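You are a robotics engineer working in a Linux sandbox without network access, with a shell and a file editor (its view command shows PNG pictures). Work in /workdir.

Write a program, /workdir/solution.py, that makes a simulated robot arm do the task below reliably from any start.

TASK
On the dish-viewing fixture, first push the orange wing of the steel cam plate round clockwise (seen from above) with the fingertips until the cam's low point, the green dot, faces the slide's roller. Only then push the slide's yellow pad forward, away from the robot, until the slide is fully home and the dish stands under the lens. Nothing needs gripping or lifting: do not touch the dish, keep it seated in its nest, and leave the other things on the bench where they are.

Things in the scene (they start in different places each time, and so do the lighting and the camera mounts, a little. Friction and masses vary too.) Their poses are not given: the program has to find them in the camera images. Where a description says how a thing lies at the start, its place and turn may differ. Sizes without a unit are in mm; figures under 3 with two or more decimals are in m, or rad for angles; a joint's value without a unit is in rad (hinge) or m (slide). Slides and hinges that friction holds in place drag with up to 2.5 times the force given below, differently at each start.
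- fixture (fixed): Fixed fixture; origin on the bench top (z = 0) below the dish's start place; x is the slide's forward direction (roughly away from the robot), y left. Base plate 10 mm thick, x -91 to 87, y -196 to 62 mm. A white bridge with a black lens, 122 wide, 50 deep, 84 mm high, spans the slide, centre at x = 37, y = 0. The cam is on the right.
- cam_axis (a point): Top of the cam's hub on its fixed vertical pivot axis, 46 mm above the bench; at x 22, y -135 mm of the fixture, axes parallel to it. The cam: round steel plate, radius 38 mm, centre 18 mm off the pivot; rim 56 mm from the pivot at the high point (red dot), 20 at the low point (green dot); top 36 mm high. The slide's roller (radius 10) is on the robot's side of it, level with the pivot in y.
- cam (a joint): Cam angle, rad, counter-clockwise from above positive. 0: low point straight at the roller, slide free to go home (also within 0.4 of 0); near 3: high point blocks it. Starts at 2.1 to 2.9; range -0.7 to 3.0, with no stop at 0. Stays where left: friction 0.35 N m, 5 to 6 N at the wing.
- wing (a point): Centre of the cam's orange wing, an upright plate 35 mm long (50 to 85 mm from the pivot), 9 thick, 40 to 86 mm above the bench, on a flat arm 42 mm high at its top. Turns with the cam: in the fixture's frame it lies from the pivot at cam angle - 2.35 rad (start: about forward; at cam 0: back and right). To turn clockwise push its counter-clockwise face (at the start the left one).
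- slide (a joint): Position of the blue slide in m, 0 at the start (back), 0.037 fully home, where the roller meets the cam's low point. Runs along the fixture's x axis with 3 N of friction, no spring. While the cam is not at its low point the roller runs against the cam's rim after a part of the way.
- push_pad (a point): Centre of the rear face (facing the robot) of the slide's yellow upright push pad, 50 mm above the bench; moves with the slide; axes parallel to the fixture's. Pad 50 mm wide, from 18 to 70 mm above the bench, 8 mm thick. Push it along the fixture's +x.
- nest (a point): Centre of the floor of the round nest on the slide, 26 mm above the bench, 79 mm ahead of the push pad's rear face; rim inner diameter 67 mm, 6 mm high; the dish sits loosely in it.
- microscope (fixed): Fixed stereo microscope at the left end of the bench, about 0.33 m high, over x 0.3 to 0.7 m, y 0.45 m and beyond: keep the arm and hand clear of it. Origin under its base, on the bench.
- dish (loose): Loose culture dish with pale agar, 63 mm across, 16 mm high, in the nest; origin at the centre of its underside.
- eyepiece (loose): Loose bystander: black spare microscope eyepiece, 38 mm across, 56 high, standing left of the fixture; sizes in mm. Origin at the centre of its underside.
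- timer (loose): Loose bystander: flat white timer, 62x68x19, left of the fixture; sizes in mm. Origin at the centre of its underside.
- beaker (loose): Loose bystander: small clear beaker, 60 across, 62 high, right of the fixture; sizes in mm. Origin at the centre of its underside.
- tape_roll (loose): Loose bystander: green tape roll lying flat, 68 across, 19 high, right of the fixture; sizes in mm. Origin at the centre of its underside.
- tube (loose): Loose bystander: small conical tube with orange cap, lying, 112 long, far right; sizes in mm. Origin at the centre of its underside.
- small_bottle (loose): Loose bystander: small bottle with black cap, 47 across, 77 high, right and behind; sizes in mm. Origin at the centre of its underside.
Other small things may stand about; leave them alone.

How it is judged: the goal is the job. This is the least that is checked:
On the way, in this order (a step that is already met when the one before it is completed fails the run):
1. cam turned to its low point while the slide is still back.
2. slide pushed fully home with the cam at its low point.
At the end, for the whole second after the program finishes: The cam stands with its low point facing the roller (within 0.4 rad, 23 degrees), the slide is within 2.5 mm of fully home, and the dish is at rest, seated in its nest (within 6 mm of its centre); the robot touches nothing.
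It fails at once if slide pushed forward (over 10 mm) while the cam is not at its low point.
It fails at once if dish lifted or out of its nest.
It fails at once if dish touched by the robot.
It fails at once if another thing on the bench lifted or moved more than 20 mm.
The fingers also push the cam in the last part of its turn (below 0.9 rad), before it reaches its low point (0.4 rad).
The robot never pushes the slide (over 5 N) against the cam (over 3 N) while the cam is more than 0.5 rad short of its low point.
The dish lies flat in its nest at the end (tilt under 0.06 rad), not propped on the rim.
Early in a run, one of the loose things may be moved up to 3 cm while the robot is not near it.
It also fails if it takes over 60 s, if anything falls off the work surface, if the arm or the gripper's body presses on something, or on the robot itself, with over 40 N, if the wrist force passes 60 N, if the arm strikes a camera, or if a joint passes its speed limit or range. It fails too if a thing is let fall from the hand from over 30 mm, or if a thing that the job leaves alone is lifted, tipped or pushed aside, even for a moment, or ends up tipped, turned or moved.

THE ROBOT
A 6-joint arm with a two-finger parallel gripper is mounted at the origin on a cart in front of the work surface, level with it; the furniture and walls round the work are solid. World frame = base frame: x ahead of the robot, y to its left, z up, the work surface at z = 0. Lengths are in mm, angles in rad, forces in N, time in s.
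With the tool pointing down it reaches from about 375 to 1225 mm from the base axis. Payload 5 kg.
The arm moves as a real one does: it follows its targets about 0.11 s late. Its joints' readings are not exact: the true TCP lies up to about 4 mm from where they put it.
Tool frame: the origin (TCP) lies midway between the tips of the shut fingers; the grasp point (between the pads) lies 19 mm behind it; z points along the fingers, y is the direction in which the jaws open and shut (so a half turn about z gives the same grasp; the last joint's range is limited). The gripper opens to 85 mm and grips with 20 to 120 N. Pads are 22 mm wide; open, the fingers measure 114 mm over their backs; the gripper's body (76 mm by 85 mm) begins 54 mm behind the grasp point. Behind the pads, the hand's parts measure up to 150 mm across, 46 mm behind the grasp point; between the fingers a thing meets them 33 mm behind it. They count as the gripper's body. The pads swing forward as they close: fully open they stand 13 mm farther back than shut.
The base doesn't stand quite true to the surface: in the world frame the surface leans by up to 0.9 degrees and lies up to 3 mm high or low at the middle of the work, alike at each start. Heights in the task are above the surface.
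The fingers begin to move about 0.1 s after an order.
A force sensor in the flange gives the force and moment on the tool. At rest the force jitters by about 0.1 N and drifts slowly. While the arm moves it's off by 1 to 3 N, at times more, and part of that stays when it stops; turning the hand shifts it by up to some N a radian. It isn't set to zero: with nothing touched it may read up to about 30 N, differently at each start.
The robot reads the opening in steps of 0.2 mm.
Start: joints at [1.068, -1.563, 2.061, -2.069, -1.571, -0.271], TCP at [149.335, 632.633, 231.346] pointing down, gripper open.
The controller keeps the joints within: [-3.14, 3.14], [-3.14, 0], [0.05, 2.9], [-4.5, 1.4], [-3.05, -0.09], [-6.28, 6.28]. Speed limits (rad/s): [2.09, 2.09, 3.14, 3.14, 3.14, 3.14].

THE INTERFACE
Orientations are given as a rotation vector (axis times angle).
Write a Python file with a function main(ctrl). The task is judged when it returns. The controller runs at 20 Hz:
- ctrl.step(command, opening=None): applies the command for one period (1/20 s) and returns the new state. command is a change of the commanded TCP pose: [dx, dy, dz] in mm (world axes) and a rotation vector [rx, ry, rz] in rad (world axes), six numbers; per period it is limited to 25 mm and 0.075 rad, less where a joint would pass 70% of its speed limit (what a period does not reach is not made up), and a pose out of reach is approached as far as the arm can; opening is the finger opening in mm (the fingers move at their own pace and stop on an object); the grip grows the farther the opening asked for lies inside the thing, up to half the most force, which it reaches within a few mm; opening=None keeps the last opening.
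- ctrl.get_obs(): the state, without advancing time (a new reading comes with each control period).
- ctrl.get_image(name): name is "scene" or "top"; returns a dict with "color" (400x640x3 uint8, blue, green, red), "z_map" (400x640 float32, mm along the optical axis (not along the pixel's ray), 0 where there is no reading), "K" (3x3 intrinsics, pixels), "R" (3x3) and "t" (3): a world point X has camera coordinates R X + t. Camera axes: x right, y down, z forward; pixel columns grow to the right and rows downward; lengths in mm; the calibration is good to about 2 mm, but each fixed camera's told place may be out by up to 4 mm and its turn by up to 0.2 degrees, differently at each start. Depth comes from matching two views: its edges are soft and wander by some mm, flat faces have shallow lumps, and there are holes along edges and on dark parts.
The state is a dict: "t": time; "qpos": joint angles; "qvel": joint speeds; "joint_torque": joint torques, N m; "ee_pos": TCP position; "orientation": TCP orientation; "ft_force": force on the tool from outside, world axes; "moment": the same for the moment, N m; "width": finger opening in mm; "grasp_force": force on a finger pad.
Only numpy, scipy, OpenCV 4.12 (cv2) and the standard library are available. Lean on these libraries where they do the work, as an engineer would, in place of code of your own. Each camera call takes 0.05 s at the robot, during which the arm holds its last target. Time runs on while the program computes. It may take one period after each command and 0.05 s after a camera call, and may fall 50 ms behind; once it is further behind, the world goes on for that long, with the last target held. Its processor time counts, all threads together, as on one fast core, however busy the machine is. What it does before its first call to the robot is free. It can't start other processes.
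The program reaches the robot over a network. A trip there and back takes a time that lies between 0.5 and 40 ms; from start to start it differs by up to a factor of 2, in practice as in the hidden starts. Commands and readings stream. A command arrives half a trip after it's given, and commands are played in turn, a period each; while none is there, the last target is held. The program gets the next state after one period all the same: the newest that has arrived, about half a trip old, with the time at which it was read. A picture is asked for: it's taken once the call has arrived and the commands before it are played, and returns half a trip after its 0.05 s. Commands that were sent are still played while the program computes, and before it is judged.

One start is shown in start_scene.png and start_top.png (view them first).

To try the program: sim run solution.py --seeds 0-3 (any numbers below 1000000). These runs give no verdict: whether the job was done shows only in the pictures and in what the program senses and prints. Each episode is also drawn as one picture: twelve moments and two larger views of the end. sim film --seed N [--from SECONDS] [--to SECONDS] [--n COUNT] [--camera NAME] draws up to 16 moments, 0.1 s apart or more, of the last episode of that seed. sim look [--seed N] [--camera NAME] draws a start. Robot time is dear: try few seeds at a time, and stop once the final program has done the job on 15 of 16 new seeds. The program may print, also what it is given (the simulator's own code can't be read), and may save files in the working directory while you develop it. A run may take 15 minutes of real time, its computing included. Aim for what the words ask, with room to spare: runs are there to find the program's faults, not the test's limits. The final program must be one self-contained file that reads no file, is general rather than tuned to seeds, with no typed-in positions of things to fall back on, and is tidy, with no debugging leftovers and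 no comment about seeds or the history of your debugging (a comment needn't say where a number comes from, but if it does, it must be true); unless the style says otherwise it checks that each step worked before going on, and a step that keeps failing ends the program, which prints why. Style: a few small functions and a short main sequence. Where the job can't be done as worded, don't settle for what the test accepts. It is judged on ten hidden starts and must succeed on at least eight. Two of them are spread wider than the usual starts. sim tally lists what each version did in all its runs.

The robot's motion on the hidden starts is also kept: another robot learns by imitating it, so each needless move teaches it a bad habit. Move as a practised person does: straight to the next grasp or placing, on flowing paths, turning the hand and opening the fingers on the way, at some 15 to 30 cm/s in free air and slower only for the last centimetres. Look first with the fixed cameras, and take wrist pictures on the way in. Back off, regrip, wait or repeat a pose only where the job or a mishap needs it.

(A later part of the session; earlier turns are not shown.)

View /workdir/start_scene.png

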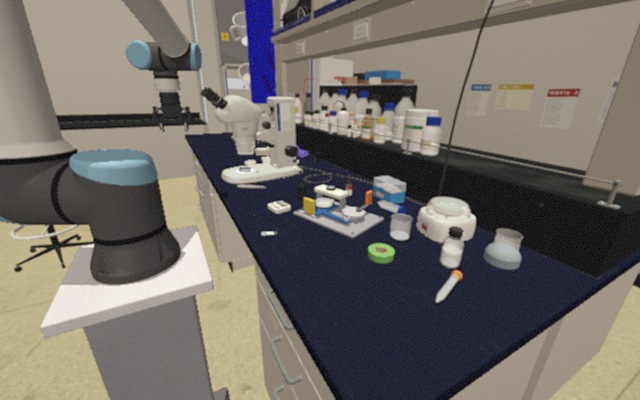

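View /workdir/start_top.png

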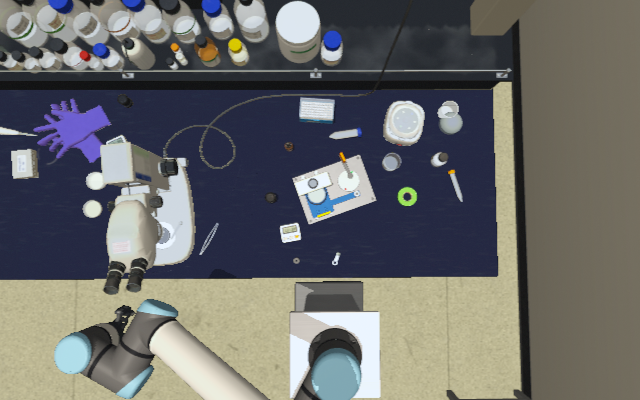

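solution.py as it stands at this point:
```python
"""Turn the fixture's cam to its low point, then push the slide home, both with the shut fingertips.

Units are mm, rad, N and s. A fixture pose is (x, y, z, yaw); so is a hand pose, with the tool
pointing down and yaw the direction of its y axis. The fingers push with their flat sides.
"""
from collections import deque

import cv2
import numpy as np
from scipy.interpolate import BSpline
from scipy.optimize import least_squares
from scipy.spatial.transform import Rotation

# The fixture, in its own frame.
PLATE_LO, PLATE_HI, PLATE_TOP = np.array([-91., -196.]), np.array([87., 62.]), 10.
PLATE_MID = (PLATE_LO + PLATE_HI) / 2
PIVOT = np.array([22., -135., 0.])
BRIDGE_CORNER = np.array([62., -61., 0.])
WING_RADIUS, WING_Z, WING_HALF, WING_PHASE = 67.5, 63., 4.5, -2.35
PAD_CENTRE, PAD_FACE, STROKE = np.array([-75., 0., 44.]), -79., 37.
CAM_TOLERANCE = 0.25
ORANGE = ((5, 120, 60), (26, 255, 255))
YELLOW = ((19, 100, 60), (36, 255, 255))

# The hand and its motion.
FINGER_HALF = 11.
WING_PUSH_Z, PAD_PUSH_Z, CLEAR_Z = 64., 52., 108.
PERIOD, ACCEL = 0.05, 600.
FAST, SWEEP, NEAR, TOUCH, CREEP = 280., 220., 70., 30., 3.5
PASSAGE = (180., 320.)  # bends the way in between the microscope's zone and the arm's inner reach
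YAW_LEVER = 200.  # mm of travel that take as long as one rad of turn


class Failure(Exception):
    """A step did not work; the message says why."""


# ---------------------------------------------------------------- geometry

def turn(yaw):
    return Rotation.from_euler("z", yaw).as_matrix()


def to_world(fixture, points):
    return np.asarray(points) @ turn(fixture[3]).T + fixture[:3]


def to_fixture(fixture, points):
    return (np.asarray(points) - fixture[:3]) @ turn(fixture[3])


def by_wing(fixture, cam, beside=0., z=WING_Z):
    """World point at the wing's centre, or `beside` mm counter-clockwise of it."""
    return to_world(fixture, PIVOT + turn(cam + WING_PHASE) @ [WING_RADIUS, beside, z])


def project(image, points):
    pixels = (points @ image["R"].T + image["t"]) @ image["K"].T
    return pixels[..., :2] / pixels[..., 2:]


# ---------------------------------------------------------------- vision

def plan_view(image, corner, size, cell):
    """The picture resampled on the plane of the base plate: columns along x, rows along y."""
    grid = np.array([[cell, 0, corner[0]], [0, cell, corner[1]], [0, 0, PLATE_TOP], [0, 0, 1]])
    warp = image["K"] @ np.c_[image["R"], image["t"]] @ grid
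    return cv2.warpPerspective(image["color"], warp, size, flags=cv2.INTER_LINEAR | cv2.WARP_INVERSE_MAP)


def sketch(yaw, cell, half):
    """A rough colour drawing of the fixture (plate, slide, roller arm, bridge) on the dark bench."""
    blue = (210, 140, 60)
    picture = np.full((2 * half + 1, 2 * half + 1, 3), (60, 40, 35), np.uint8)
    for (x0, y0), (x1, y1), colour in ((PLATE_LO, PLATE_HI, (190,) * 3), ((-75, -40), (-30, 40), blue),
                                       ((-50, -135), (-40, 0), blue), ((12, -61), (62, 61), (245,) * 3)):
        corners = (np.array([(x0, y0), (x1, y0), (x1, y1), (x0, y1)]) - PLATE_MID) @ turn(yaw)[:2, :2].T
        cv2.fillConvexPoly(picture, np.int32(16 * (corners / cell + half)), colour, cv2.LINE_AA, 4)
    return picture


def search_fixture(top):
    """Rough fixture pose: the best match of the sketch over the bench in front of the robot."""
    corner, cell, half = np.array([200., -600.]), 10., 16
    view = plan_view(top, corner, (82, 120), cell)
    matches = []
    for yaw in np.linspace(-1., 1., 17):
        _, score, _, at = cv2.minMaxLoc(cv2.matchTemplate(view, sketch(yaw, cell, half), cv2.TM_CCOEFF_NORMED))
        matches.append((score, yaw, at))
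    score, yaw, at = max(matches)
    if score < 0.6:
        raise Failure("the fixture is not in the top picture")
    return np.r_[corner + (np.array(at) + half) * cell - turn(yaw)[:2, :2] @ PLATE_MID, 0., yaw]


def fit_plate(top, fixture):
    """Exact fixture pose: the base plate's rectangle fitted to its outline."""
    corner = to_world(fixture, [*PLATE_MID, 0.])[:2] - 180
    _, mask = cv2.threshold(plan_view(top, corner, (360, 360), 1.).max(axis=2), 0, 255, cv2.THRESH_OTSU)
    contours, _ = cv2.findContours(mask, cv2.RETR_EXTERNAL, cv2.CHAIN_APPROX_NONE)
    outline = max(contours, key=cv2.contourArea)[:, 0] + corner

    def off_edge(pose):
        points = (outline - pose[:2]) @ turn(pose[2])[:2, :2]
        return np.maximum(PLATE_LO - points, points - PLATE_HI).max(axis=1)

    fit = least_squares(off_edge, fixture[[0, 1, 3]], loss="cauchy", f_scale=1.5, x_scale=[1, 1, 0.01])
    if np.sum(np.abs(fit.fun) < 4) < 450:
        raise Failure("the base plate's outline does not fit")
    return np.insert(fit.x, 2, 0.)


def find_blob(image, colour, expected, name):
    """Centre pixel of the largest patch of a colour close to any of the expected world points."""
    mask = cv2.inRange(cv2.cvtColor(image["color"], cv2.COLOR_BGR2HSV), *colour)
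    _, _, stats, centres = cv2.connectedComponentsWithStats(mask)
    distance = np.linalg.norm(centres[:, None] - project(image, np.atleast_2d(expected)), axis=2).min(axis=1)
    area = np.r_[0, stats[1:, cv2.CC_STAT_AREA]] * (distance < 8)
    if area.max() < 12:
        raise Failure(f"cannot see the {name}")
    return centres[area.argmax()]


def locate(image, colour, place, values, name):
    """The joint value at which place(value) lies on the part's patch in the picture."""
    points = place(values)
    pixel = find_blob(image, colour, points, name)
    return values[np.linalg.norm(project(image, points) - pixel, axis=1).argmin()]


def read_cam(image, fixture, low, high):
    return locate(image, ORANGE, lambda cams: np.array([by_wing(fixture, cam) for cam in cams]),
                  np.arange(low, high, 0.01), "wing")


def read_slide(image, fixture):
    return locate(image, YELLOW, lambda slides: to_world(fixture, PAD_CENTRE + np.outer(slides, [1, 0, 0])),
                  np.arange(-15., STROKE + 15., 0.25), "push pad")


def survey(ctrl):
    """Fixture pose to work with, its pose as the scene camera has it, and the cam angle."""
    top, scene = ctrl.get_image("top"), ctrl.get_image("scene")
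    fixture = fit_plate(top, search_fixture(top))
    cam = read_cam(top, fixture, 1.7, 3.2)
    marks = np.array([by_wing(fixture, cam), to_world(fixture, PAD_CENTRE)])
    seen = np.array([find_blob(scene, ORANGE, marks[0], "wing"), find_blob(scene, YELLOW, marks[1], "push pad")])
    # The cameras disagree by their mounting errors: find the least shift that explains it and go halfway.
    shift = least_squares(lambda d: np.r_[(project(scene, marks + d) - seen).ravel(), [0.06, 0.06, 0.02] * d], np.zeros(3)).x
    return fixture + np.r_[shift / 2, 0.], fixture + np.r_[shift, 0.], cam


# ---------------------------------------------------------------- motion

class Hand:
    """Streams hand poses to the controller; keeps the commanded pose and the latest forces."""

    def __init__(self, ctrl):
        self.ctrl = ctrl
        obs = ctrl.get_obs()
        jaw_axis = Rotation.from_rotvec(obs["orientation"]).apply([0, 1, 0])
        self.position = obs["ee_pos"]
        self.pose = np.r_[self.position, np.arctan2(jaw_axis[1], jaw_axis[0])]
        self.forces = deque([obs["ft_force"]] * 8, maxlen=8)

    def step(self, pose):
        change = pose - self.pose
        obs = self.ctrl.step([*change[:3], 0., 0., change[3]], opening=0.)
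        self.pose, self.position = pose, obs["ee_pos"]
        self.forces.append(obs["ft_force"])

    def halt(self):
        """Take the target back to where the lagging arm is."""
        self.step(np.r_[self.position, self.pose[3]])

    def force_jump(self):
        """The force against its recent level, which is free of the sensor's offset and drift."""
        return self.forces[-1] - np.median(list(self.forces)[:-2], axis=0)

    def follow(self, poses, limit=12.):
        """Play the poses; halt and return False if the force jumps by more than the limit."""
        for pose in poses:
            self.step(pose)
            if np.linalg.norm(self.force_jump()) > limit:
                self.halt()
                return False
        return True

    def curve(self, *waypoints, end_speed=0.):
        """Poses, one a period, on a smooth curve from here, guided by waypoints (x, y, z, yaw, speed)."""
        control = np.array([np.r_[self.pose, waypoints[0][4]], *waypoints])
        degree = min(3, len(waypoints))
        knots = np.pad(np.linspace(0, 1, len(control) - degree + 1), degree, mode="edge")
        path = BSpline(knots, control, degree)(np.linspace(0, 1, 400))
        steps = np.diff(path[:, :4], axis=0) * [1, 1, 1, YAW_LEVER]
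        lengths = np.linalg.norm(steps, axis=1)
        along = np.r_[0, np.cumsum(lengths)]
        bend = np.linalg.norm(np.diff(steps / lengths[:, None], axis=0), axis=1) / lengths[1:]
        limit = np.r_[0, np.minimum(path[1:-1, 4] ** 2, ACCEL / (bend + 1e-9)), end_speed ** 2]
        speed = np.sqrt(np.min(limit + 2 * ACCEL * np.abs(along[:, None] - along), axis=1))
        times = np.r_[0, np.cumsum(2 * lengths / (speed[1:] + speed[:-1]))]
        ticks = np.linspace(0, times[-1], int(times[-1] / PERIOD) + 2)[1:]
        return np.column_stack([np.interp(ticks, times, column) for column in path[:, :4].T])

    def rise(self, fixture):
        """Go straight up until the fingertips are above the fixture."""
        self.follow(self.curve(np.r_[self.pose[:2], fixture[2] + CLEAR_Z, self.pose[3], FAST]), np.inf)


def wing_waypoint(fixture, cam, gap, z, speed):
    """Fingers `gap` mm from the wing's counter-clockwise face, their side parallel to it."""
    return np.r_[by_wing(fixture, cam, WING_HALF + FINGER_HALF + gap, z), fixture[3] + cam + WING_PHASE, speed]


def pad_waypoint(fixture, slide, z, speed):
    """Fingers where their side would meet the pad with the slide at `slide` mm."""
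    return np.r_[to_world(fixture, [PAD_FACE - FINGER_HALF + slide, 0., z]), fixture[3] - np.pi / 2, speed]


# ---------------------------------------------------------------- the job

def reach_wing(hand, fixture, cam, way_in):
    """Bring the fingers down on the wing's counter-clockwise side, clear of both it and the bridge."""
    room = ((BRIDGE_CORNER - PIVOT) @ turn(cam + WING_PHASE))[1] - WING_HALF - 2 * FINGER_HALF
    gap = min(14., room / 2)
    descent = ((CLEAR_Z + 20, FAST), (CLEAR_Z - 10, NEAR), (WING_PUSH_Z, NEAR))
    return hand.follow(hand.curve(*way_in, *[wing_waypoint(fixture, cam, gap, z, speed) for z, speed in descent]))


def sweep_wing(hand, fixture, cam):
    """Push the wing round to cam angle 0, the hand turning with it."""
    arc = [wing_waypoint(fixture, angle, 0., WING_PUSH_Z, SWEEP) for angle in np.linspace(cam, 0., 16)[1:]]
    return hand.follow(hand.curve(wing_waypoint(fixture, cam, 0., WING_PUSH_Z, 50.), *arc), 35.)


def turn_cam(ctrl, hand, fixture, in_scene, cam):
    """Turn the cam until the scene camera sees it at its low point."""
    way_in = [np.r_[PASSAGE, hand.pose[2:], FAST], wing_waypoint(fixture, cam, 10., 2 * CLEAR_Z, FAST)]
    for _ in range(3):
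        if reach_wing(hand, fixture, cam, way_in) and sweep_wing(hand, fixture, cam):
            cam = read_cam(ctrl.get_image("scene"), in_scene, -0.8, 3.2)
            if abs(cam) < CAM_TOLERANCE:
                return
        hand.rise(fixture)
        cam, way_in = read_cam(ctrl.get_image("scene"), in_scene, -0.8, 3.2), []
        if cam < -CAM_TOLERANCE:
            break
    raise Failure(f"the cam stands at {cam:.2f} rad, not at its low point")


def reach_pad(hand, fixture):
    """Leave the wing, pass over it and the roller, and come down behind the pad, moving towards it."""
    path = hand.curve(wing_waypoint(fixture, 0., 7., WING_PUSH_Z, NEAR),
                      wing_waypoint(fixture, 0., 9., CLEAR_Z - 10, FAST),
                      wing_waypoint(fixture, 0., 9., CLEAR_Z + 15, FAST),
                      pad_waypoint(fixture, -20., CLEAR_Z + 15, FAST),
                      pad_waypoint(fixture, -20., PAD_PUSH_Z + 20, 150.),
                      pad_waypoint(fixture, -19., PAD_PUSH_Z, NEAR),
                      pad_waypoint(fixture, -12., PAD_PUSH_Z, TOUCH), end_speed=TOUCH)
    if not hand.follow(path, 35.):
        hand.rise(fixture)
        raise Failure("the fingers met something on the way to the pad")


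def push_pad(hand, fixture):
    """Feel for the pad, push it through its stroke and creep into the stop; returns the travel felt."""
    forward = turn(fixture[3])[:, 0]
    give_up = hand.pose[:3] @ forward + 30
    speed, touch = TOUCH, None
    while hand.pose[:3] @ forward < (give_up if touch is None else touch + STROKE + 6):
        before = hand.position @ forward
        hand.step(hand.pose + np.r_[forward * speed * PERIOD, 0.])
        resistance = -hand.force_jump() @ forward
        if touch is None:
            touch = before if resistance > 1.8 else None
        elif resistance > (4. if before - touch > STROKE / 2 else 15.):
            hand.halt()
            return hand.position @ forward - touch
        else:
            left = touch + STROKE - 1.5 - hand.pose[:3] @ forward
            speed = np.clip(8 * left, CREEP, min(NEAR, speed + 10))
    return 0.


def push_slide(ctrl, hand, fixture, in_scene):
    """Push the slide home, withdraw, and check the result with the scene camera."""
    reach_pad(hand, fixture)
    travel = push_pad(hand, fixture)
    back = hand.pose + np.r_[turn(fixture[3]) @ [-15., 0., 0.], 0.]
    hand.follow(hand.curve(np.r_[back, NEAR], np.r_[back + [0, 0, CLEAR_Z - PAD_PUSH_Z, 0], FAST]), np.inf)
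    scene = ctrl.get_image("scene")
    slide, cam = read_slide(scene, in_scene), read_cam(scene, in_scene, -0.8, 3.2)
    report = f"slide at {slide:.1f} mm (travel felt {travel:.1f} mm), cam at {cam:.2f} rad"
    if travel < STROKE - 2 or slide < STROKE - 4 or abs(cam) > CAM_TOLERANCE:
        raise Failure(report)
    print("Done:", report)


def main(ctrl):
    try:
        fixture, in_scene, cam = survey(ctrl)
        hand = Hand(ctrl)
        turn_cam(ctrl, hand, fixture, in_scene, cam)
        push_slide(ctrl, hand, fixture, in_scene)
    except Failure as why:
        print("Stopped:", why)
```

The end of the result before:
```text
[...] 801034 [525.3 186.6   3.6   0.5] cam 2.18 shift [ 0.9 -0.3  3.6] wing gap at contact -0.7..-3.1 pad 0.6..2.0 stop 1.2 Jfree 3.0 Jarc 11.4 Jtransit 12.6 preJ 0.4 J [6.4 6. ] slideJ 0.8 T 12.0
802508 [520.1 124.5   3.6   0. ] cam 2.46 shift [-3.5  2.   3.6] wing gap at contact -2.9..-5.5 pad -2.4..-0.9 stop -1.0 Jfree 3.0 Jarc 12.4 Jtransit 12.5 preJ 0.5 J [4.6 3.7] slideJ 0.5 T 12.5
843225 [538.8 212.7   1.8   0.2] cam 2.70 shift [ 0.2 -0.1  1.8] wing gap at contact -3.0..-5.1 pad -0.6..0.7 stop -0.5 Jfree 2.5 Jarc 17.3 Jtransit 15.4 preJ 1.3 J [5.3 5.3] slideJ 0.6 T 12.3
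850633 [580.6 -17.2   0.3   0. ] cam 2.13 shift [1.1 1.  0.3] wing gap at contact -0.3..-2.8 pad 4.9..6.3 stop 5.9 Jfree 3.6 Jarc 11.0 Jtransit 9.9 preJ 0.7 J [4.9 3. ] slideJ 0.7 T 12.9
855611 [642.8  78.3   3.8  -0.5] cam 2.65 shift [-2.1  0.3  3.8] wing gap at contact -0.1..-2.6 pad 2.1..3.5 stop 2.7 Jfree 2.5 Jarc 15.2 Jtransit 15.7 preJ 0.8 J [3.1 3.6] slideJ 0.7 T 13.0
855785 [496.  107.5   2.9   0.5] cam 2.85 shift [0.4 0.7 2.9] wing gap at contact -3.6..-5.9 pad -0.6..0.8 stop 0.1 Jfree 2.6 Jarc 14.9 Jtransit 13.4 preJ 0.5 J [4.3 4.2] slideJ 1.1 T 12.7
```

```bash
cd /workdir; python3 - <<'E'
s=open('solution.py').read()
def rep(a,b):
    global s
    assert a in s,a
    s=s.replace(a,b)
rep("FINGER_HALF = 11.\n","FINGER_HALF = 11.\nWING_OFFSET = 3.  # the fingers meet the wing about this much later than the pictures predict\n")
rep("limit=12.)","limit=15.)")
rep('''        self.follow(self.curve(np.r_[self.pose[:2], fixture[2] + CLEAR_Z, self.pose[3], FAST]), np.inf)''',
'''        height = max(fixture[2] + CLEAR_Z, self.pose[2] + 5)
        self.follow(self.curve(np.r_[self.pose[:2], height, self.pose[3], FAST]), np.inf)''')
rep("def reach_wing(hand, fixture, cam, way_in):","def reach_wing(hand, fixture, cam, way_in, nudge):")
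rep("gap = min(14., room / 2)\n","gap = min(14., room / 2) - WING_OFFSET + nudge\n")
rep('''    for _ in range(3):
        if reach_wing(hand, fixture, cam, way_in) and''','''    for nudge in (0., 4., -4.):
        if reach_wing(hand, fixture, cam, way_in, nudge) and''')
rep('''                return
        hand.rise(fixture)
''','''                return
        elif hand.pose[2] > fixture[2] + CLEAR_Z:
            raise Failure("the hand met something on the way to the wing")
        hand.rise(fixture)
''')
a=s.index("def push_pad");b=s.index("def push_slide")
s=s[:a]+'''def push_pad(hand, fixture):
    """Feel for the pad, push it through its stroke and creep into the stop; returns the travel felt."""
    forward = turn(fixture[3])[:, 0]
    start = pad_waypoint(fixture, 0., PAD_PUSH_Z, 0.)[:3] @ forward
    speed, touch = TOUCH, None
    while hand.pose[:3] @ forward < start + STROKE + 15:
        before = hand.position @ forward
        hand.step(hand.pose + np.r_[forward * speed * PERIOD, 0.])
        resistance = -hand.force_jump() @ forward
        if touch is None:
            if resistance > TOUCH_FORCE:
                touch = before
            elif before > start + 14:
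                touch = start - 8  # not felt: assume an early touch, so that the creep begins in time
        elif resistance > (STOP_FORCE if before - touch > STROKE - 3 else BUMP_FORCE):
            hand.halt()
            return hand.position @ forward - touch
        else:
            to_creep = touch + STROKE - 2 - hand.pose[:3] @ forward
            speed = np.clip(8 * to_creep, CREEP, min(NEAR, speed + 10))
    return 0.


'''+s[b:]
rep("limit=15.)","limit=BUMP_FORCE)")
rep("*arc), 35.)","*arc), JAM_FORCE)")
rep("follow(path, 35.)","follow(path, JAM_FORCE)")
rep("PASSAGE =","TOUCH_FORCE, STOP_FORCE, BUMP_FORCE, JAM_FORCE = 1.8, 4., 15., 35.\nPASSAGE =")
open('solution.py','w').write(s)
E
cat > chk.py <<'E'
import pickle,glob,numpy as np,cv2,solution as S
np.set_printoptions(precision=1,suppress=True,linewidth=200)
mm=cv2.minMaxLoc;sc_=[]
cv2.minMaxLoc=lambda a:(sc_.append(mm(a)[1]),mm(a))[1]
ls=S.least_squares;n_=[]
def L2(*a,**k):
    r=ls(*a,**k)
    if 'loss' in k:n_.append((np.abs(r.fun)<4).sum())
    return r
S.least_squares=L2
crops=[]
for f in sorted(glob.glob('logs/*'))[-11:]:
    o,L,I=pickle.load(open(f,'rb'))
    class C:
        def get_image(s,n): return [i for _,m,i in I if m==n][0]
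    sc_.clear();fx,sc,cam=S.survey(C())
    ar=[]
    for im,col,p in((I[0][2],S.ORANGE,S.by_wing(fx,cam)),(I[2][2],S.ORANGE,S.by_wing(sc,0)),(I[3][2],S.ORANGE,S.by_wing(sc,0)),(I[3][2],S.YELLOW,S.to_world(sc,S.PAD_CENTRE+[37,0,0]))):
        u,v=np.int32(S.project(im,p));ar.append(int(cv2.inRange(cv2.cvtColor(im['color'][v-12:v+12,u-9:u+9],cv2.COLOR_BGR2HSV),*col).sum()//255))
    P=S.to_fixture(fx,np.array([ob['ee_pos'] for _,ob in L]))[I[2][0]+3:]
    W=(P-S.PIVOT)@S.turn(S.WING_PHASE)
    over=(W[:,1]<15.5-1)&(W[:,0]>30);pad=(P[:,0]>-90-8)&(P[:,1]>-45)&(np.arange(len(P))<np.argmax(P[:,1]>-0.5))
    print('%.2f'%max(sc_),n_[-1],ar,'%.2f'%S.read_cam(I[2][2],sc,-.8,3.2),'z over wing',W[over,2].min(initial=999).round(),'z near pad',P[pad,2].min(initial=999).round())
    u,v=np.int32(S.project(I[2][2],S.to_world(fx,[0,-80,50])))
    crops.append(np.vstack([cv2.resize(I[k][2]['color'][v-50:v+35,u-50:u+50],None,fx=3,fy=3,interpolation=cv2.INTER_CUBIC) for k in(2,3)]))
cv2.imwrite('a.png',np.vstack([np.hstack(crops[:5]),np.hstack(crops[6:11])]))
E
python3 chk.py
```

View /workdir/a.png

```text
0.88 746 [38, 40, 46, 144] -0.02 z over wing 114.0 z near pad 113.0
0.88 852 [41, 54, 76, 91] -0.05 z over wing 114.0 z near pad 113.0
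0.89 833 [36, 67, 58, 167] 0.03 z over wing 114.0 z near pad 113.0
0.88 822 [38, 62, 78, 81] 0.01 z over wing 114.0 z near pad 113.0
0.86 765 [49, 139, 154, 91] -0.04 z over wing 114.0 z near pad 113.0
0.87 769 [40, 57, 59, 150] 0.01 z over wing 114.0 z near pad 113.0
0.87 799 [41, 60, 73, 112] 0.01 z over wing 114.0 z near pad 113.0
0.87 794 [37, 33, 37, 88] 0.01 z over wing 114.0 z near pad 113.0
0.86 811 [48, 63, 68, 161] -0.05 z over wing 114.0 z near pad 111.0
0.89 709 [39, 82, 117, 43] -0.01 z over wing 114.0 z near pad 113.0
0.86 758 [41, 66, 61, 162] -0.02 z over wing 114.0 z near pad 113.0
```

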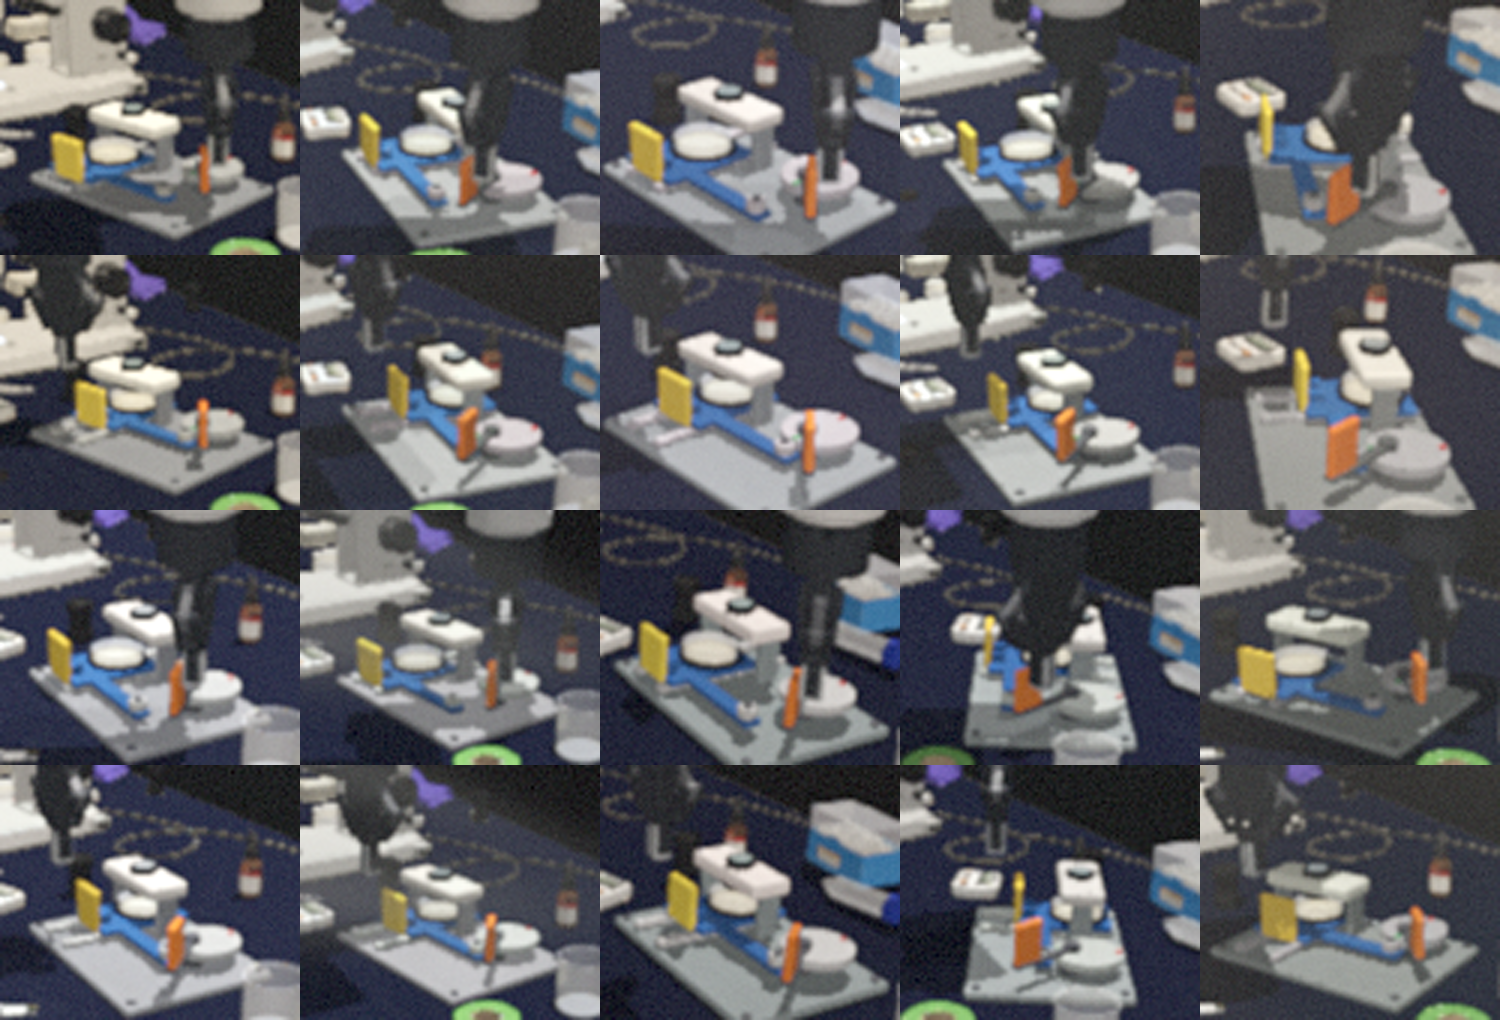

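```bash
cd /workdir; python3 - <<'E'
s=open('solution.py').read()
a="    room = ((BRIDGE_CORNER - PIVOT) @ turn(cam + WING_PHASE))[1] - WING_HALF - 2 * FINGER_HALF\n"
assert a in s
s=s.replace(a,"    towards_bridge = max(cam + WING_PHASE, 0.)\n    room = ((BRIDGE_CORNER - PIVOT) @ turn(towards_bridge))[1] - WING_HALF - 2 * FINGER_HALF\n")
open('solution.py','w').write(s)
t=s.replace("np.linspace(cam, 0., 16)","np.linspace(cam, 0.7 if cam > 1.5 else 0., 16)").replace("resistance > TOUCH_FORCE","False")
open('inject.py','w').write(t)
E
sim run inject.py --seeds 14
```

```text
seed 14: ran (18.7 s, 0.05 s of it while the program computed)
  peaks (forces smoothed over 0.04 s; joint_speed as a share of its limit): {'wrist_N': 19.64, 'joint_speed': 0.35}
  printed:
    Done: slide at 36.2 mm (travel felt 45.1 mm), cam at -0.05 rad
seed 14 drawn, picture: /workdir/pics/film_19_14.png
1 run
```

```bash
cd /workdir; sim run solution.py --seeds 100-107 | grep -v drawn
```

```text
seed 100: ran (13.77 s, 0.06 s of it while the program computed)
  peaks (forces smoothed over 0.04 s; joint_speed as a share of its limit): {'wrist_N': 14.0, 'joint_speed': 0.34}
  printed:
    Done: slide at 37.8 mm (travel felt 38.0 mm), cam at 0.02 rad
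seed 101: ran (15.17 s, 0.14 s of it while the program computed)
  peaks (forces smoothed over 0.04 s; joint_speed as a share of its limit): {'wrist_N': 18.03, 'joint_speed': 0.37}
  printed:
    Done: slide at 37.8 mm (travel felt 38.6 mm), cam at -0.03 rad
seed 102: ran (14.59 s, 0.14 s of it while the program computed)
  peaks (forces smoothed over 0.04 s; joint_speed as a share of its limit): {'wrist_N': 20.46, 'joint_speed': 0.34}
  printed:
    Done: slide at 37.5 mm (travel felt 37.9 mm), cam at -0.02 rad
seed 103: ran (14.69 s, 0.11 s of it while the program computed)
  peaks (forces smoothed over 0.04 s; joint_speed as a share of its limit): {'wrist_N': 20.11, 'joint_speed': 0.39}
  printed:
    Done: slide at 37.2 mm (travel felt 38.2 mm), cam at -0.08 rad
seed 104: ran (14.19 s, 0.09 s of it while the program computed)
  peaks (forces smoothed over 0.04 s; joint_speed as a share of its limit): {'wrist_N': 18.85, 'joint_speed': 0.37}
  printed:
    Done: slide at 38.0 mm (travel felt 37.4 mm), cam at -0.04 rad
seed 105: ran (13.93 s, 0.12 s of it while the program computed)
  peaks (forces smoothed over 0.04 s; joint_speed as a share of its limit): {'wrist_N': 22.87, 'joint_speed': 0.33}
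  printed:
    Done: slide at 37.8 mm (travel felt 37.2 mm), cam at -0.07 rad
seed 106: ran (14.33 s, 0.21 s of it while the program computed)
  peaks (forces smoothed over 0.04 s; joint_speed as a share of its limit): {'wrist_N': 23.44, 'joint_speed': 0.36}
  printed:
    Done: slide at 38.5 mm (travel felt 37.8 mm), cam at -0.01 rad
seed 107: ran (14.32 s, 0.19 s of it while the program computed)
  peaks (forces smoothed over 0.04 s; joint_speed as a share of its limit): {'wrist_N': 20.8, 'joint_speed': 0.38}
  printed:
    Done: slide at 37.8 mm (travel felt 37.3 mm), cam at 0.02 rad
8 run
```

```bash
cd /workdir; sim run solution.py --seeds 108-115 | grep -v drawn; ls pics; sim tally; cat solution.py
```

```text
seed 108: ran (14.24 s, 0.22 s of it while the program computed)
  peaks (forces smoothed over 0.04 s; joint_speed as a share of its limit): {'wrist_N': 23.7, 'joint_speed': 0.38}
  printed:
    Done: slide at 38.0 mm (travel felt 37.2 mm), cam at -0.01 rad
seed 109: ran (14.57 s, 0.24 s of it while the program computed)
  peaks (forces smoothed over 0.04 s; joint_speed as a share of its limit): {'wrist_N': 20.05, 'joint_speed': 0.34}
  printed:
    Done: slide at 38.0 mm (travel felt 37.5 mm), cam at -0.01 rad
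seed 110: ran (14.27 s, 0.11 s of it while the program computed)
  peaks (forces smoothed over 0.04 s; joint_speed as a share of its limit): {'wrist_N': 23.06, 'joint_speed': 0.37}
  printed:
    Done: slide at 38.2 mm (travel felt 38.4 mm), cam at -0.05 rad
seed 111: ran (14.54 s, 0.07 s of it while the program computed)
  peaks (forces smoothed over 0.04 s; joint_speed as a share of its limit): {'wrist_N': 23.78, 'joint_speed': 0.36}
  printed:
    Done: slide at 37.5 mm (travel felt 37.8 mm), cam at -0.01 rad
seed 112: ran (13.68 s, 0.05 s of it while the program computed)
  peaks (forces smoothed over 0.04 s; joint_speed as a share of its limit): {'wrist_N': 23.09, 'joint_speed': 0.34}
  printed:
    Done: slide at 37.5 mm (travel felt 37.9 mm), cam at -0.04 rad
seed 113: ran (14.24 s, 0.07 s of it while the program computed)
  peaks (forces smoothed over 0.04 s; joint_speed as a share of its limit): {'wrist_N': 22.37, 'joint_speed': 0.35}
  printed:
    Done: slide at 36.5 mm (travel felt 37.7 mm), cam at -0.01 rad
seed 114: ran (14.72 s, 0.24 s of it while the program computed)
  peaks (forces smoothed over 0.04 s; joint_speed as a share of its limit): {'wrist_N': 20.15, 'joint_speed': 0.38}
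  printed:
    Done: slide at 38.2 mm (travel felt 37.7 mm), cam at -0.04 rad
seed 115: ran (14.02 s, 0.07 s of it while the program computed)
  peaks (forces smoothed over 0.04 s; joint_speed as a share of its limit): {'wrist_N': 20.27, 'joint_speed': 0.36}
  printed:
    Done: slide at 37.8 mm (travel felt 37.7 mm), cam at -0.01 rad
8 run
film_10_1.png
film_10_4.png
film_10_6.png
film_18_10.png
film_18_11.png
film_18_12.png
film_18_13.png
film_18_14.png
film_18_7.png
film_18_8.png
film_18_9.png
film_19_14.png
film_27_100.png
film_27_101.png
film_27_102.png
film_27_103.png
film_27_104.png
film_27_105.png
film_27_106.png
film_27_107.png
film_35_108.png
film_35_109.png
film_35_110.png
film_35_111.png
film_35_112.png
film_35_113.png
film_35_114.png
film_35_115.png
film_7_0.png
part_0_0.png
version 1, cap.py: 6 runs, on seeds 0-5; peak wrist force 0 N, highest fall 0 mm, largest shift of a thing to be left alone 0 mm
version 2, dev.py: 1 runs, on seeds 0; peak wrist force 54 N, highest fall 0 mm, largest shift of a thing to be left alone 0 mm
version 3, dev.py: 11 runs, on seeds 1,4,6-14; peak wrist force 23 N, highest fall 0 mm, largest shift of a thing to be left alone 0 mm
version 4, inject.py: 1 runs, on seeds 14; peak wrist force 20 N, highest fall 0 mm, largest shift of a thing to be left alone 0 mm
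version 5, solution.py as it stands: 16 runs, on seeds 100-115; peak wrist force 24 N, highest fall 0 mm, largest shift of a thing to be left alone 0 mm
"""Turn the fixture's cam to its low point, then push the slide home, both with the shut fingertips.

Units are mm, rad, N and s. A fixture pose is (x, y, z, yaw); so is a hand pose, with the tool
pointing down and yaw the direction of its y axis. The fingers push with their flat sides.
"""
from collections import deque

import cv2
import numpy as np
from scipy.interpolate import BSpline
from scipy.optimize import least_squares
from scipy.spatial.transform import Rotation

# The fixture, in its own frame.
PLATE_LO, PLATE_HI, PLATE_TOP = np.array([-91., -196.]), np.array([87., 62.]), 10.
PLATE_MID = (PLATE_LO + PLATE_HI) / 2
PIVOT = np.array([22., -135., 0.])
BRIDGE_CORNER = np.array([62., -61., 0.])
WING_RADIUS, WING_Z, WING_HALF, WING_PHASE = 67.5, 63., 4.5, -2.35
PAD_CENTRE, PAD_FACE, STROKE = np.array([-75., 0., 44.]), -79., 37.
CAM_TOLERANCE = 0.25
ORANGE = ((5, 120, 60), (26, 255, 255))
YELLOW = ((19, 100, 60), (36, 255, 255))

# The hand and its motion.
FINGER_HALF = 11.
WING_OFFSET = 3.  # the fingers meet the wing about this much later than the pictures predict
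WING_PUSH_Z, PAD_PUSH_Z, CLEAR_Z = 64., 52., 108.
PERIOD, ACCEL = 0.05, 600.
FAST, SWEEP, NEAR, TOUCH, CREEP = 280., 220., 70., 30., 3.5
TOUCH_FORCE, STOP_FORCE, BUMP_FORCE, JAM_FORCE = 1.8, 4., 15., 35.
PASSAGE = (180., 320.)  # bends the way in between the microscope's zone and the arm's inner reach
YAW_LEVER = 200.  # mm of travel that take as long as one rad of turn


class Failure(Exception):
    """A step did not work; the message says why."""


# ---------------------------------------------------------------- geometry

def turn(yaw):
    return Rotation.from_euler("z", yaw).as_matrix()


def to_world(fixture, points):
    return np.asarray(points) @ turn(fixture[3]).T + fixture[:3]


def to_fixture(fixture, points):
    return (np.asarray(points) - fixture[:3]) @ turn(fixture[3])


def by_wing(fixture, cam, beside=0., z=WING_Z):
    """World point at the wing's centre, or `beside` mm counter-clockwise of it."""
    return to_world(fixture, PIVOT + turn(cam + WING_PHASE) @ [WING_RADIUS, beside, z])


def project(image, points):
    pixels = (points @ image["R"].T + image["t"]) @ image["K"].T
    return pixels[..., :2] / pixels[..., 2:]


# ---------------------------------------------------------------- vision

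def plan_view(image, corner, size, cell):
    """The picture resampled on the plane of the base plate: columns along x, rows along y."""
    grid = np.array([[cell, 0, corner[0]], [0, cell, corner[1]], [0, 0, PLATE_TOP], [0, 0, 1]])
    warp = image["K"] @ np.c_[image["R"], image["t"]] @ grid
    return cv2.warpPerspective(image["color"], warp, size, flags=cv2.INTER_LINEAR | cv2.WARP_INVERSE_MAP)


def sketch(yaw, cell, half):
    """A rough colour drawing of the fixture (plate, slide, roller arm, bridge) on the dark bench."""
    blue = (210, 140, 60)
    picture = np.full((2 * half + 1, 2 * half + 1, 3), (60, 40, 35), np.uint8)
    for (x0, y0), (x1, y1), colour in ((PLATE_LO, PLATE_HI, (190,) * 3), ((-75, -40), (-30, 40), blue),
                                       ((-50, -135), (-40, 0), blue), ((12, -61), (62, 61), (245,) * 3)):
        corners = (np.array([(x0, y0), (x1, y0), (x1, y1), (x0, y1)]) - PLATE_MID) @ turn(yaw)[:2, :2].T
        cv2.fillConvexPoly(picture, np.int32(16 * (corners / cell + half)), colour, cv2.LINE_AA, 4)
    return picture


def search_fixture(top):
    """Rough fixture pose: the best match of the sketch over the bench in front of the robot."""
    corner, cell, half = np.array([200., -600.]), 10., 16
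    view = plan_view(top, corner, (82, 120), cell)
    matches = []
    for yaw in np.linspace(-1., 1., 17):
        _, score, _, at = cv2.minMaxLoc(cv2.matchTemplate(view, sketch(yaw, cell, half), cv2.TM_CCOEFF_NORMED))
        matches.append((score, yaw, at))
    score, yaw, at = max(matches)
    if score < 0.6:
        raise Failure("the fixture is not in the top picture")
    return np.r_[corner + (np.array(at) + half) * cell - turn(yaw)[:2, :2] @ PLATE_MID, 0., yaw]


def fit_plate(top, fixture):
    """Exact fixture pose: the base plate's rectangle fitted to its outline."""
    corner = to_world(fixture, [*PLATE_MID, 0.])[:2] - 180
    _, mask = cv2.threshold(plan_view(top, corner, (360, 360), 1.).max(axis=2), 0, 255, cv2.THRESH_OTSU)
    contours, _ = cv2.findContours(mask, cv2.RETR_EXTERNAL, cv2.CHAIN_APPROX_NONE)
    outline = max(contours, key=cv2.contourArea)[:, 0] + corner

    def off_edge(pose):
        points = (outline - pose[:2]) @ turn(pose[2])[:2, :2]
        return np.maximum(PLATE_LO - points, points - PLATE_HI).max(axis=1)

    fit = least_squares(off_edge, fixture[[0, 1, 3]], loss="cauchy", f_scale=1.5, x_scale=[1, 1, 0.01])
    if np.sum(np.abs(fit.fun) < 4) < 450:
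        raise Failure("the base plate's outline does not fit")
    return np.insert(fit.x, 2, 0.)


def find_blob(image, colour, expected, name):
    """Centre pixel of the largest patch of a colour close to any of the expected world points."""
    mask = cv2.inRange(cv2.cvtColor(image["color"], cv2.COLOR_BGR2HSV), *colour)
    _, _, stats, centres = cv2.connectedComponentsWithStats(mask)
    distance = np.linalg.norm(centres[:, None] - project(image, np.atleast_2d(expected)), axis=2).min(axis=1)
    area = np.r_[0, stats[1:, cv2.CC_STAT_AREA]] * (distance < 8)
    if area.max() < 12:
        raise Failure(f"cannot see the {name}")
    return centres[area.argmax()]


def locate(image, colour, place, values, name):
    """The joint value at which place(value) lies on the part's patch in the picture."""
    points = place(values)
    pixel = find_blob(image, colour, points, name)
    return values[np.linalg.norm(project(image, points) - pixel, axis=1).argmin()]


def read_cam(image, fixture, low, high):
    return locate(image, ORANGE, lambda cams: np.array([by_wing(fixture, cam) for cam in cams]),
                  np.arange(low, high, 0.01), "wing")


def read_slide(image, fixture):
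    return locate(image, YELLOW, lambda slides: to_world(fixture, PAD_CENTRE + np.outer(slides, [1, 0, 0])),
                  np.arange(-15., STROKE + 15., 0.25), "push pad")


def survey(ctrl):
    """Fixture pose to work with, its pose as the scene camera has it, and the cam angle."""
    top, scene = ctrl.get_image("top"), ctrl.get_image("scene")
    fixture = fit_plate(top, search_fixture(top))
    cam = read_cam(top, fixture, 1.7, 3.2)
    marks = np.array([by_wing(fixture, cam), to_world(fixture, PAD_CENTRE)])
    seen = np.array([find_blob(scene, ORANGE, marks[0], "wing"), find_blob(scene, YELLOW, marks[1], "push pad")])
    # The cameras disagree by their mounting errors: find the least shift that explains it and go halfway.
    shift = least_squares(lambda d: np.r_[(project(scene, marks + d) - seen).ravel(), [0.06, 0.06, 0.02] * d], np.zeros(3)).x
    return fixture + np.r_[shift / 2, 0.], fixture + np.r_[shift, 0.], cam


# ---------------------------------------------------------------- motion

class Hand:
    """Streams hand poses to the controller; keeps the commanded pose and the latest forces."""

    def __init__(self, ctrl):
        self.ctrl = ctrl
        obs = ctrl.get_obs()
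        jaw_axis = Rotation.from_rotvec(obs["orientation"]).apply([0, 1, 0])
        self.position = obs["ee_pos"]
        self.pose = np.r_[self.position, np.arctan2(jaw_axis[1], jaw_axis[0])]
        self.forces = deque([obs["ft_force"]] * 8, maxlen=8)

    def step(self, pose):
        change = pose - self.pose
        obs = self.ctrl.step([*change[:3], 0., 0., change[3]], opening=0.)
        self.pose, self.position = pose, obs["ee_pos"]
        self.forces.append(obs["ft_force"])

    def halt(self):
        """Take the target back to where the lagging arm is."""
        self.step(np.r_[self.position, self.pose[3]])

    def force_jump(self):
        """The force against its recent level, which is free of the sensor's offset and drift."""
        return self.forces[-1] - np.median(list(self.forces)[:-2], axis=0)

    def follow(self, poses, limit=BUMP_FORCE):
        """Play the poses; halt and return False if the force jumps by more than the limit."""
        for pose in poses:
            self.step(pose)
            if np.linalg.norm(self.force_jump()) > limit:
                self.halt()
                return False
        return True

    def curve(self, *waypoints, end_speed=0.):
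        """Poses, one a period, on a smooth curve from here, guided by waypoints (x, y, z, yaw, speed)."""
        control = np.array([np.r_[self.pose, waypoints[0][4]], *waypoints])
        degree = min(3, len(waypoints))
        knots = np.pad(np.linspace(0, 1, len(control) - degree + 1), degree, mode="edge")
        path = BSpline(knots, control, degree)(np.linspace(0, 1, 400))
        steps = np.diff(path[:, :4], axis=0) * [1, 1, 1, YAW_LEVER]
        lengths = np.linalg.norm(steps, axis=1)
        along = np.r_[0, np.cumsum(lengths)]
        bend = np.linalg.norm(np.diff(steps / lengths[:, None], axis=0), axis=1) / lengths[1:]
        limit = np.r_[0, np.minimum(path[1:-1, 4] ** 2, ACCEL / (bend + 1e-9)), end_speed ** 2]
        speed = np.sqrt(np.min(limit + 2 * ACCEL * np.abs(along[:, None] - along), axis=1))
        times = np.r_[0, np.cumsum(2 * lengths / (speed[1:] + speed[:-1]))]
        ticks = np.linspace(0, times[-1], int(times[-1] / PERIOD) + 2)[1:]
        return np.column_stack([np.interp(ticks, times, column) for column in path[:, :4].T])

    def rise(self, fixture):
        """Go straight up until the fingertips are above the fixture."""
        height = max(fixture[2] + CLEAR_Z, self.pose[2] + 5)
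        self.follow(self.curve(np.r_[self.pose[:2], height, self.pose[3], FAST]), np.inf)


def wing_waypoint(fixture, cam, gap, z, speed):
    """Fingers `gap` mm from the wing's counter-clockwise face, their side parallel to it."""
    return np.r_[by_wing(fixture, cam, WING_HALF + FINGER_HALF + gap, z), fixture[3] + cam + WING_PHASE, speed]


def pad_waypoint(fixture, slide, z, speed):
    """Fingers where their side would meet the pad with the slide at `slide` mm."""
    return np.r_[to_world(fixture, [PAD_FACE - FINGER_HALF + slide, 0., z]), fixture[3] - np.pi / 2, speed]


# ---------------------------------------------------------------- the job

def reach_wing(hand, fixture, cam, way_in, nudge):
    """Bring the fingers down on the wing's counter-clockwise side, clear of both it and the bridge."""
    towards_bridge = max(cam + WING_PHASE, 0.)
    room = ((BRIDGE_CORNER - PIVOT) @ turn(towards_bridge))[1] - WING_HALF - 2 * FINGER_HALF
    gap = min(14., room / 2) - WING_OFFSET + nudge
    descent = ((CLEAR_Z + 20, FAST), (CLEAR_Z - 10, NEAR), (WING_PUSH_Z, NEAR))
    return hand.follow(hand.curve(*way_in, *[wing_waypoint(fixture, cam, gap, z, speed) for z, speed in descent]))


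def sweep_wing(hand, fixture, cam):
    """Push the wing round to cam angle 0, the hand turning with it."""
    arc = [wing_waypoint(fixture, angle, 0., WING_PUSH_Z, SWEEP) for angle in np.linspace(cam, 0., 16)[1:]]
    return hand.follow(hand.curve(wing_waypoint(fixture, cam, 0., WING_PUSH_Z, 50.), *arc), JAM_FORCE)


def turn_cam(ctrl, hand, fixture, in_scene, cam):
    """Turn the cam until the scene camera sees it at its low point."""
    way_in = [np.r_[PASSAGE, hand.pose[2:], FAST], wing_waypoint(fixture, cam, 10., 2 * CLEAR_Z, FAST)]
    for nudge in (0., 4., -4.):
        if reach_wing(hand, fixture, cam, way_in, nudge) and sweep_wing(hand, fixture, cam):
            cam = read_cam(ctrl.get_image("scene"), in_scene, -0.8, 3.2)
            if abs(cam) < CAM_TOLERANCE:
                return
        elif hand.pose[2] > fixture[2] + CLEAR_Z:
            raise Failure("the hand met something on the way to the wing")
        hand.rise(fixture)
        cam, way_in = read_cam(ctrl.get_image("scene"), in_scene, -0.8, 3.2), []
        if cam < -CAM_TOLERANCE:
            break
    raise Failure(f"the cam stands at {cam:.2f} rad, not at its low point")


def reach_pad(hand, fixture):
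    """Leave the wing, pass over it and the roller, and come down behind the pad, moving towards it."""
    path = hand.curve(wing_waypoint(fixture, 0., 7., WING_PUSH_Z, NEAR),
                      wing_waypoint(fixture, 0., 9., CLEAR_Z - 10, FAST),
                      wing_waypoint(fixture, 0., 9., CLEAR_Z + 15, FAST),
                      pad_waypoint(fixture, -20., CLEAR_Z + 15, FAST),
                      pad_waypoint(fixture, -20., PAD_PUSH_Z + 20, 150.),
                      pad_waypoint(fixture, -19., PAD_PUSH_Z, NEAR),
                      pad_waypoint(fixture, -12., PAD_PUSH_Z, TOUCH), end_speed=TOUCH)
    if not hand.follow(path, JAM_FORCE):
        hand.rise(fixture)
        raise Failure("the fingers met something on the way to the pad")


def push_pad(hand, fixture):
    """Feel for the pad, push it through its stroke and creep into the stop; returns the travel felt."""
    forward = turn(fixture[3])[:, 0]
    start = pad_waypoint(fixture, 0., PAD_PUSH_Z, 0.)[:3] @ forward
    speed, touch = TOUCH, None
    while hand.pose[:3] @ forward < start + STROKE + 15:
        before = hand.position @ forward
        hand.step(hand.pose + np.r_[forward * speed * PERIOD, 0.])
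        resistance = -hand.force_jump() @ forward
        if touch is None:
            if resistance > TOUCH_FORCE:
                touch = before
            elif before > start + 14:
                touch = start - 8  # not felt: assume an early touch, so that the creep begins in time
        elif resistance > (STOP_FORCE if before - touch > STROKE - 3 else BUMP_FORCE):
            hand.halt()
            return hand.position @ forward - touch
        else:
            to_creep = touch + STROKE - 2 - hand.pose[:3] @ forward
            speed = np.clip(8 * to_creep, CREEP, min(NEAR, speed + 10))
    return 0.


def push_slide(ctrl, hand, fixture, in_scene):
    """Push the slide home, withdraw, and check the result with the scene camera."""
    reach_pad(hand, fixture)
    travel = push_pad(hand, fixture)
    back = hand.pose + np.r_[turn(fixture[3]) @ [-15., 0., 0.], 0.]
    hand.follow(hand.curve(np.r_[back, NEAR], np.r_[back + [0, 0, CLEAR_Z - PAD_PUSH_Z, 0], FAST]), np.inf)
    scene = ctrl.get_image("scene")
    slide, cam = read_slide(scene, in_scene), read_cam(scene, in_scene, -0.8, 3.2)
    report = f"slide at {slide:.1f} mm (travel felt {travel:.1f} mm), cam at {cam:.2f} rad"
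    if travel < STROKE - 2 or slide < STROKE - 4 or abs(cam) > CAM_TOLERANCE:
        raise Failure(report)
    print("Done:", report)


def main(ctrl):
    try:
        fixture, in_scene, cam = survey(ctrl)
        hand = Hand(ctrl)
        turn_cam(ctrl, hand, fixture, in_scene, cam)
        push_slide(ctrl, hand, fixture, in_scene)
    except Failure as why:
        print("Stopped:", why)
```

View /workdir/pics/film_35_113.png

```bash
cd /workdir; cp solution.py tested.py; python3 - <<'E'
s=open('solution.py').read()
s=s.replace('''def to_fixture(fixture, points):
    return (np.asarray(points) - fixture[:3]) @ turn(fixture[3])


''','')
s=s.replace('''    shift = least_squares(lambda d: np.r_[(project(scene, marks + d) - seen).ravel(), [0.06, 0.06, 0.02] * d], np.zeros(3)).x''','''    cost = np.array([0.06, 0.06, 0.02])
    shift = least_squares(lambda d: np.r_[(project(scene, marks + d) - seen).ravel(), cost * d], np.zeros(3)).x''')
open('solution.py','w').write(s)
import pickle,glob,numpy as np,solution,tested
for f in sorted(glob.glob('logs/*'))[-4:]:
    o,L,I=pickle.load(open(f,'rb'));out=[]
    for M in(solution,tested):
        class C:
            c=[];k=0
            def get_obs(s):return o
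            def get_image(s,n):s.k+=1;return I[min(s.k-1,3)][2]
            def step(s,c,opening=None):s.c.append(c);return dict(L[min(len(s.c),len(L))-1][1],ft_force=o['ft_force'])
        c=C();M.main(c);out.append(np.array(c.c))
    print(out[0].shape,np.array_equal(*out))
E
diff tested.py solution.py; rm -rf tested.py inject.py dev.py __pycache__
```

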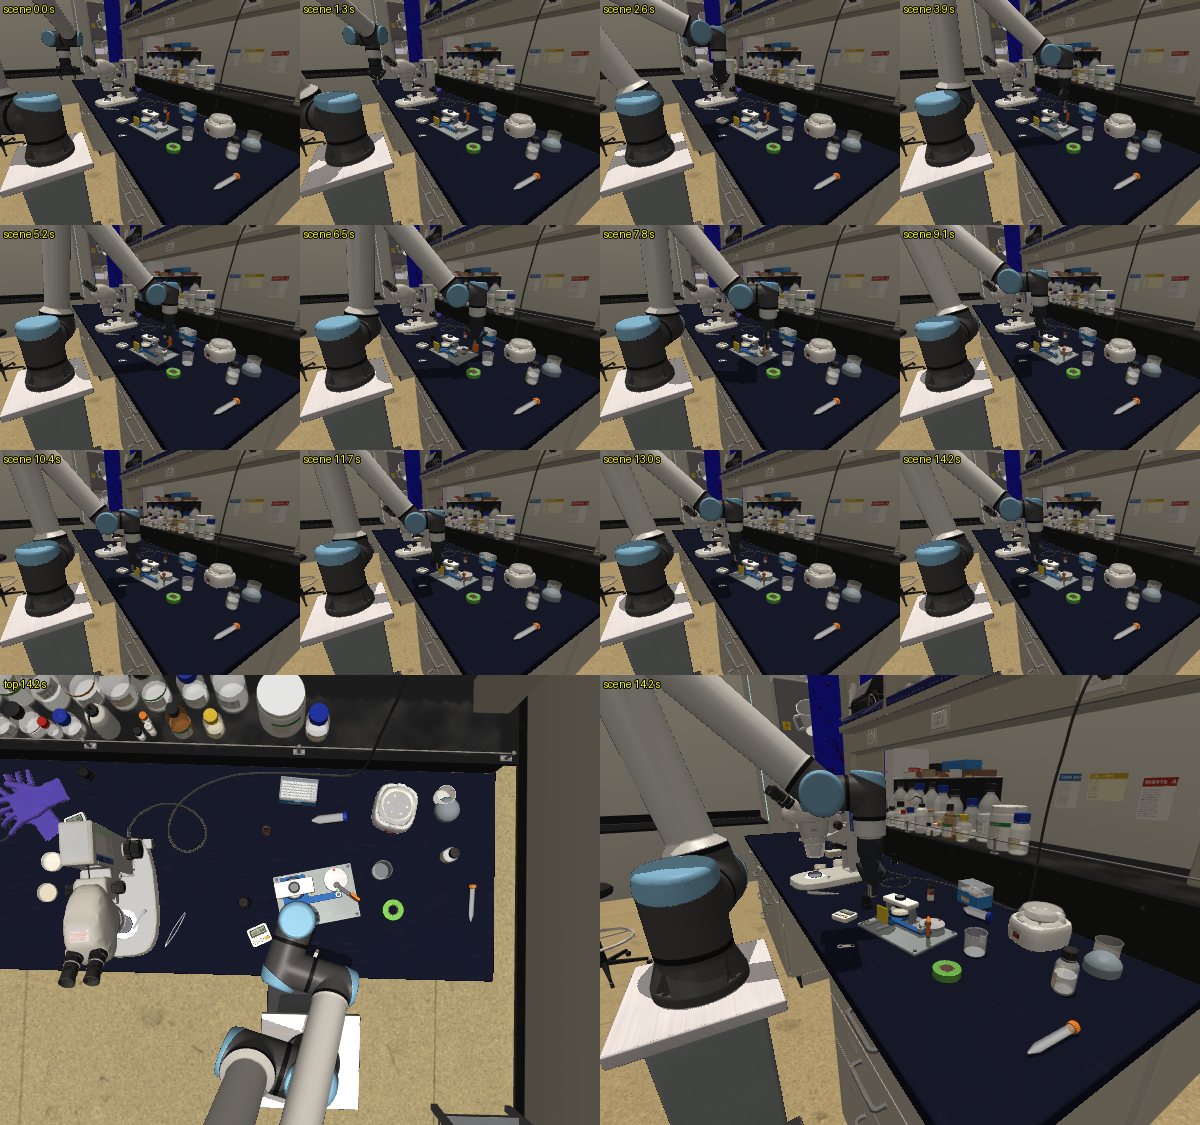

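```text
Stopped: slide at 37.8 mm (travel felt 0.0 mm), cam at 0.00 rad
Stopped: slide at 37.8 mm (travel felt 0.0 mm), cam at 0.00 rad
(372, 6) True
Stopped: slide at 38.2 mm (travel felt 0.0 mm), cam at -0.06 rad
Stopped: slide at 38.2 mm (travel felt 0.0 mm), cam at -0.06 rad
(375, 6) True
Stopped: slide at 37.0 mm (travel felt 0.0 mm), cam at 0.00 rad
Stopped: slide at 37.0 mm (travel felt 0.0 mm), cam at 0.00 rad
(380, 6) True
Stopped: slide at 37.0 mm (travel felt 0.0 mm), cam at -0.05 rad
Stopped: slide at 37.0 mm (travel felt 0.0 mm), cam at -0.05 rad
(378, 6) True
50,53d49
< def to_fixture(fixture, points):
<     return (np.asarray(points) - fixture[:3]) @ turn(fixture[3])
< 
< 
151c147,148
<     shift = least_squares(lambda d: np.r_[(project(scene, marks + d) - seen).ravel(), [0.06, 0.06, 0.02] * d], np.zeros(3)).x
---
>     cost = np.array([0.06, 0.06, 0.02])
>     shift = least_squares(lambda d: np.r_[(project(scene, marks + d) - seen).ravel(), cost * d], np.zeros(3)).x
```

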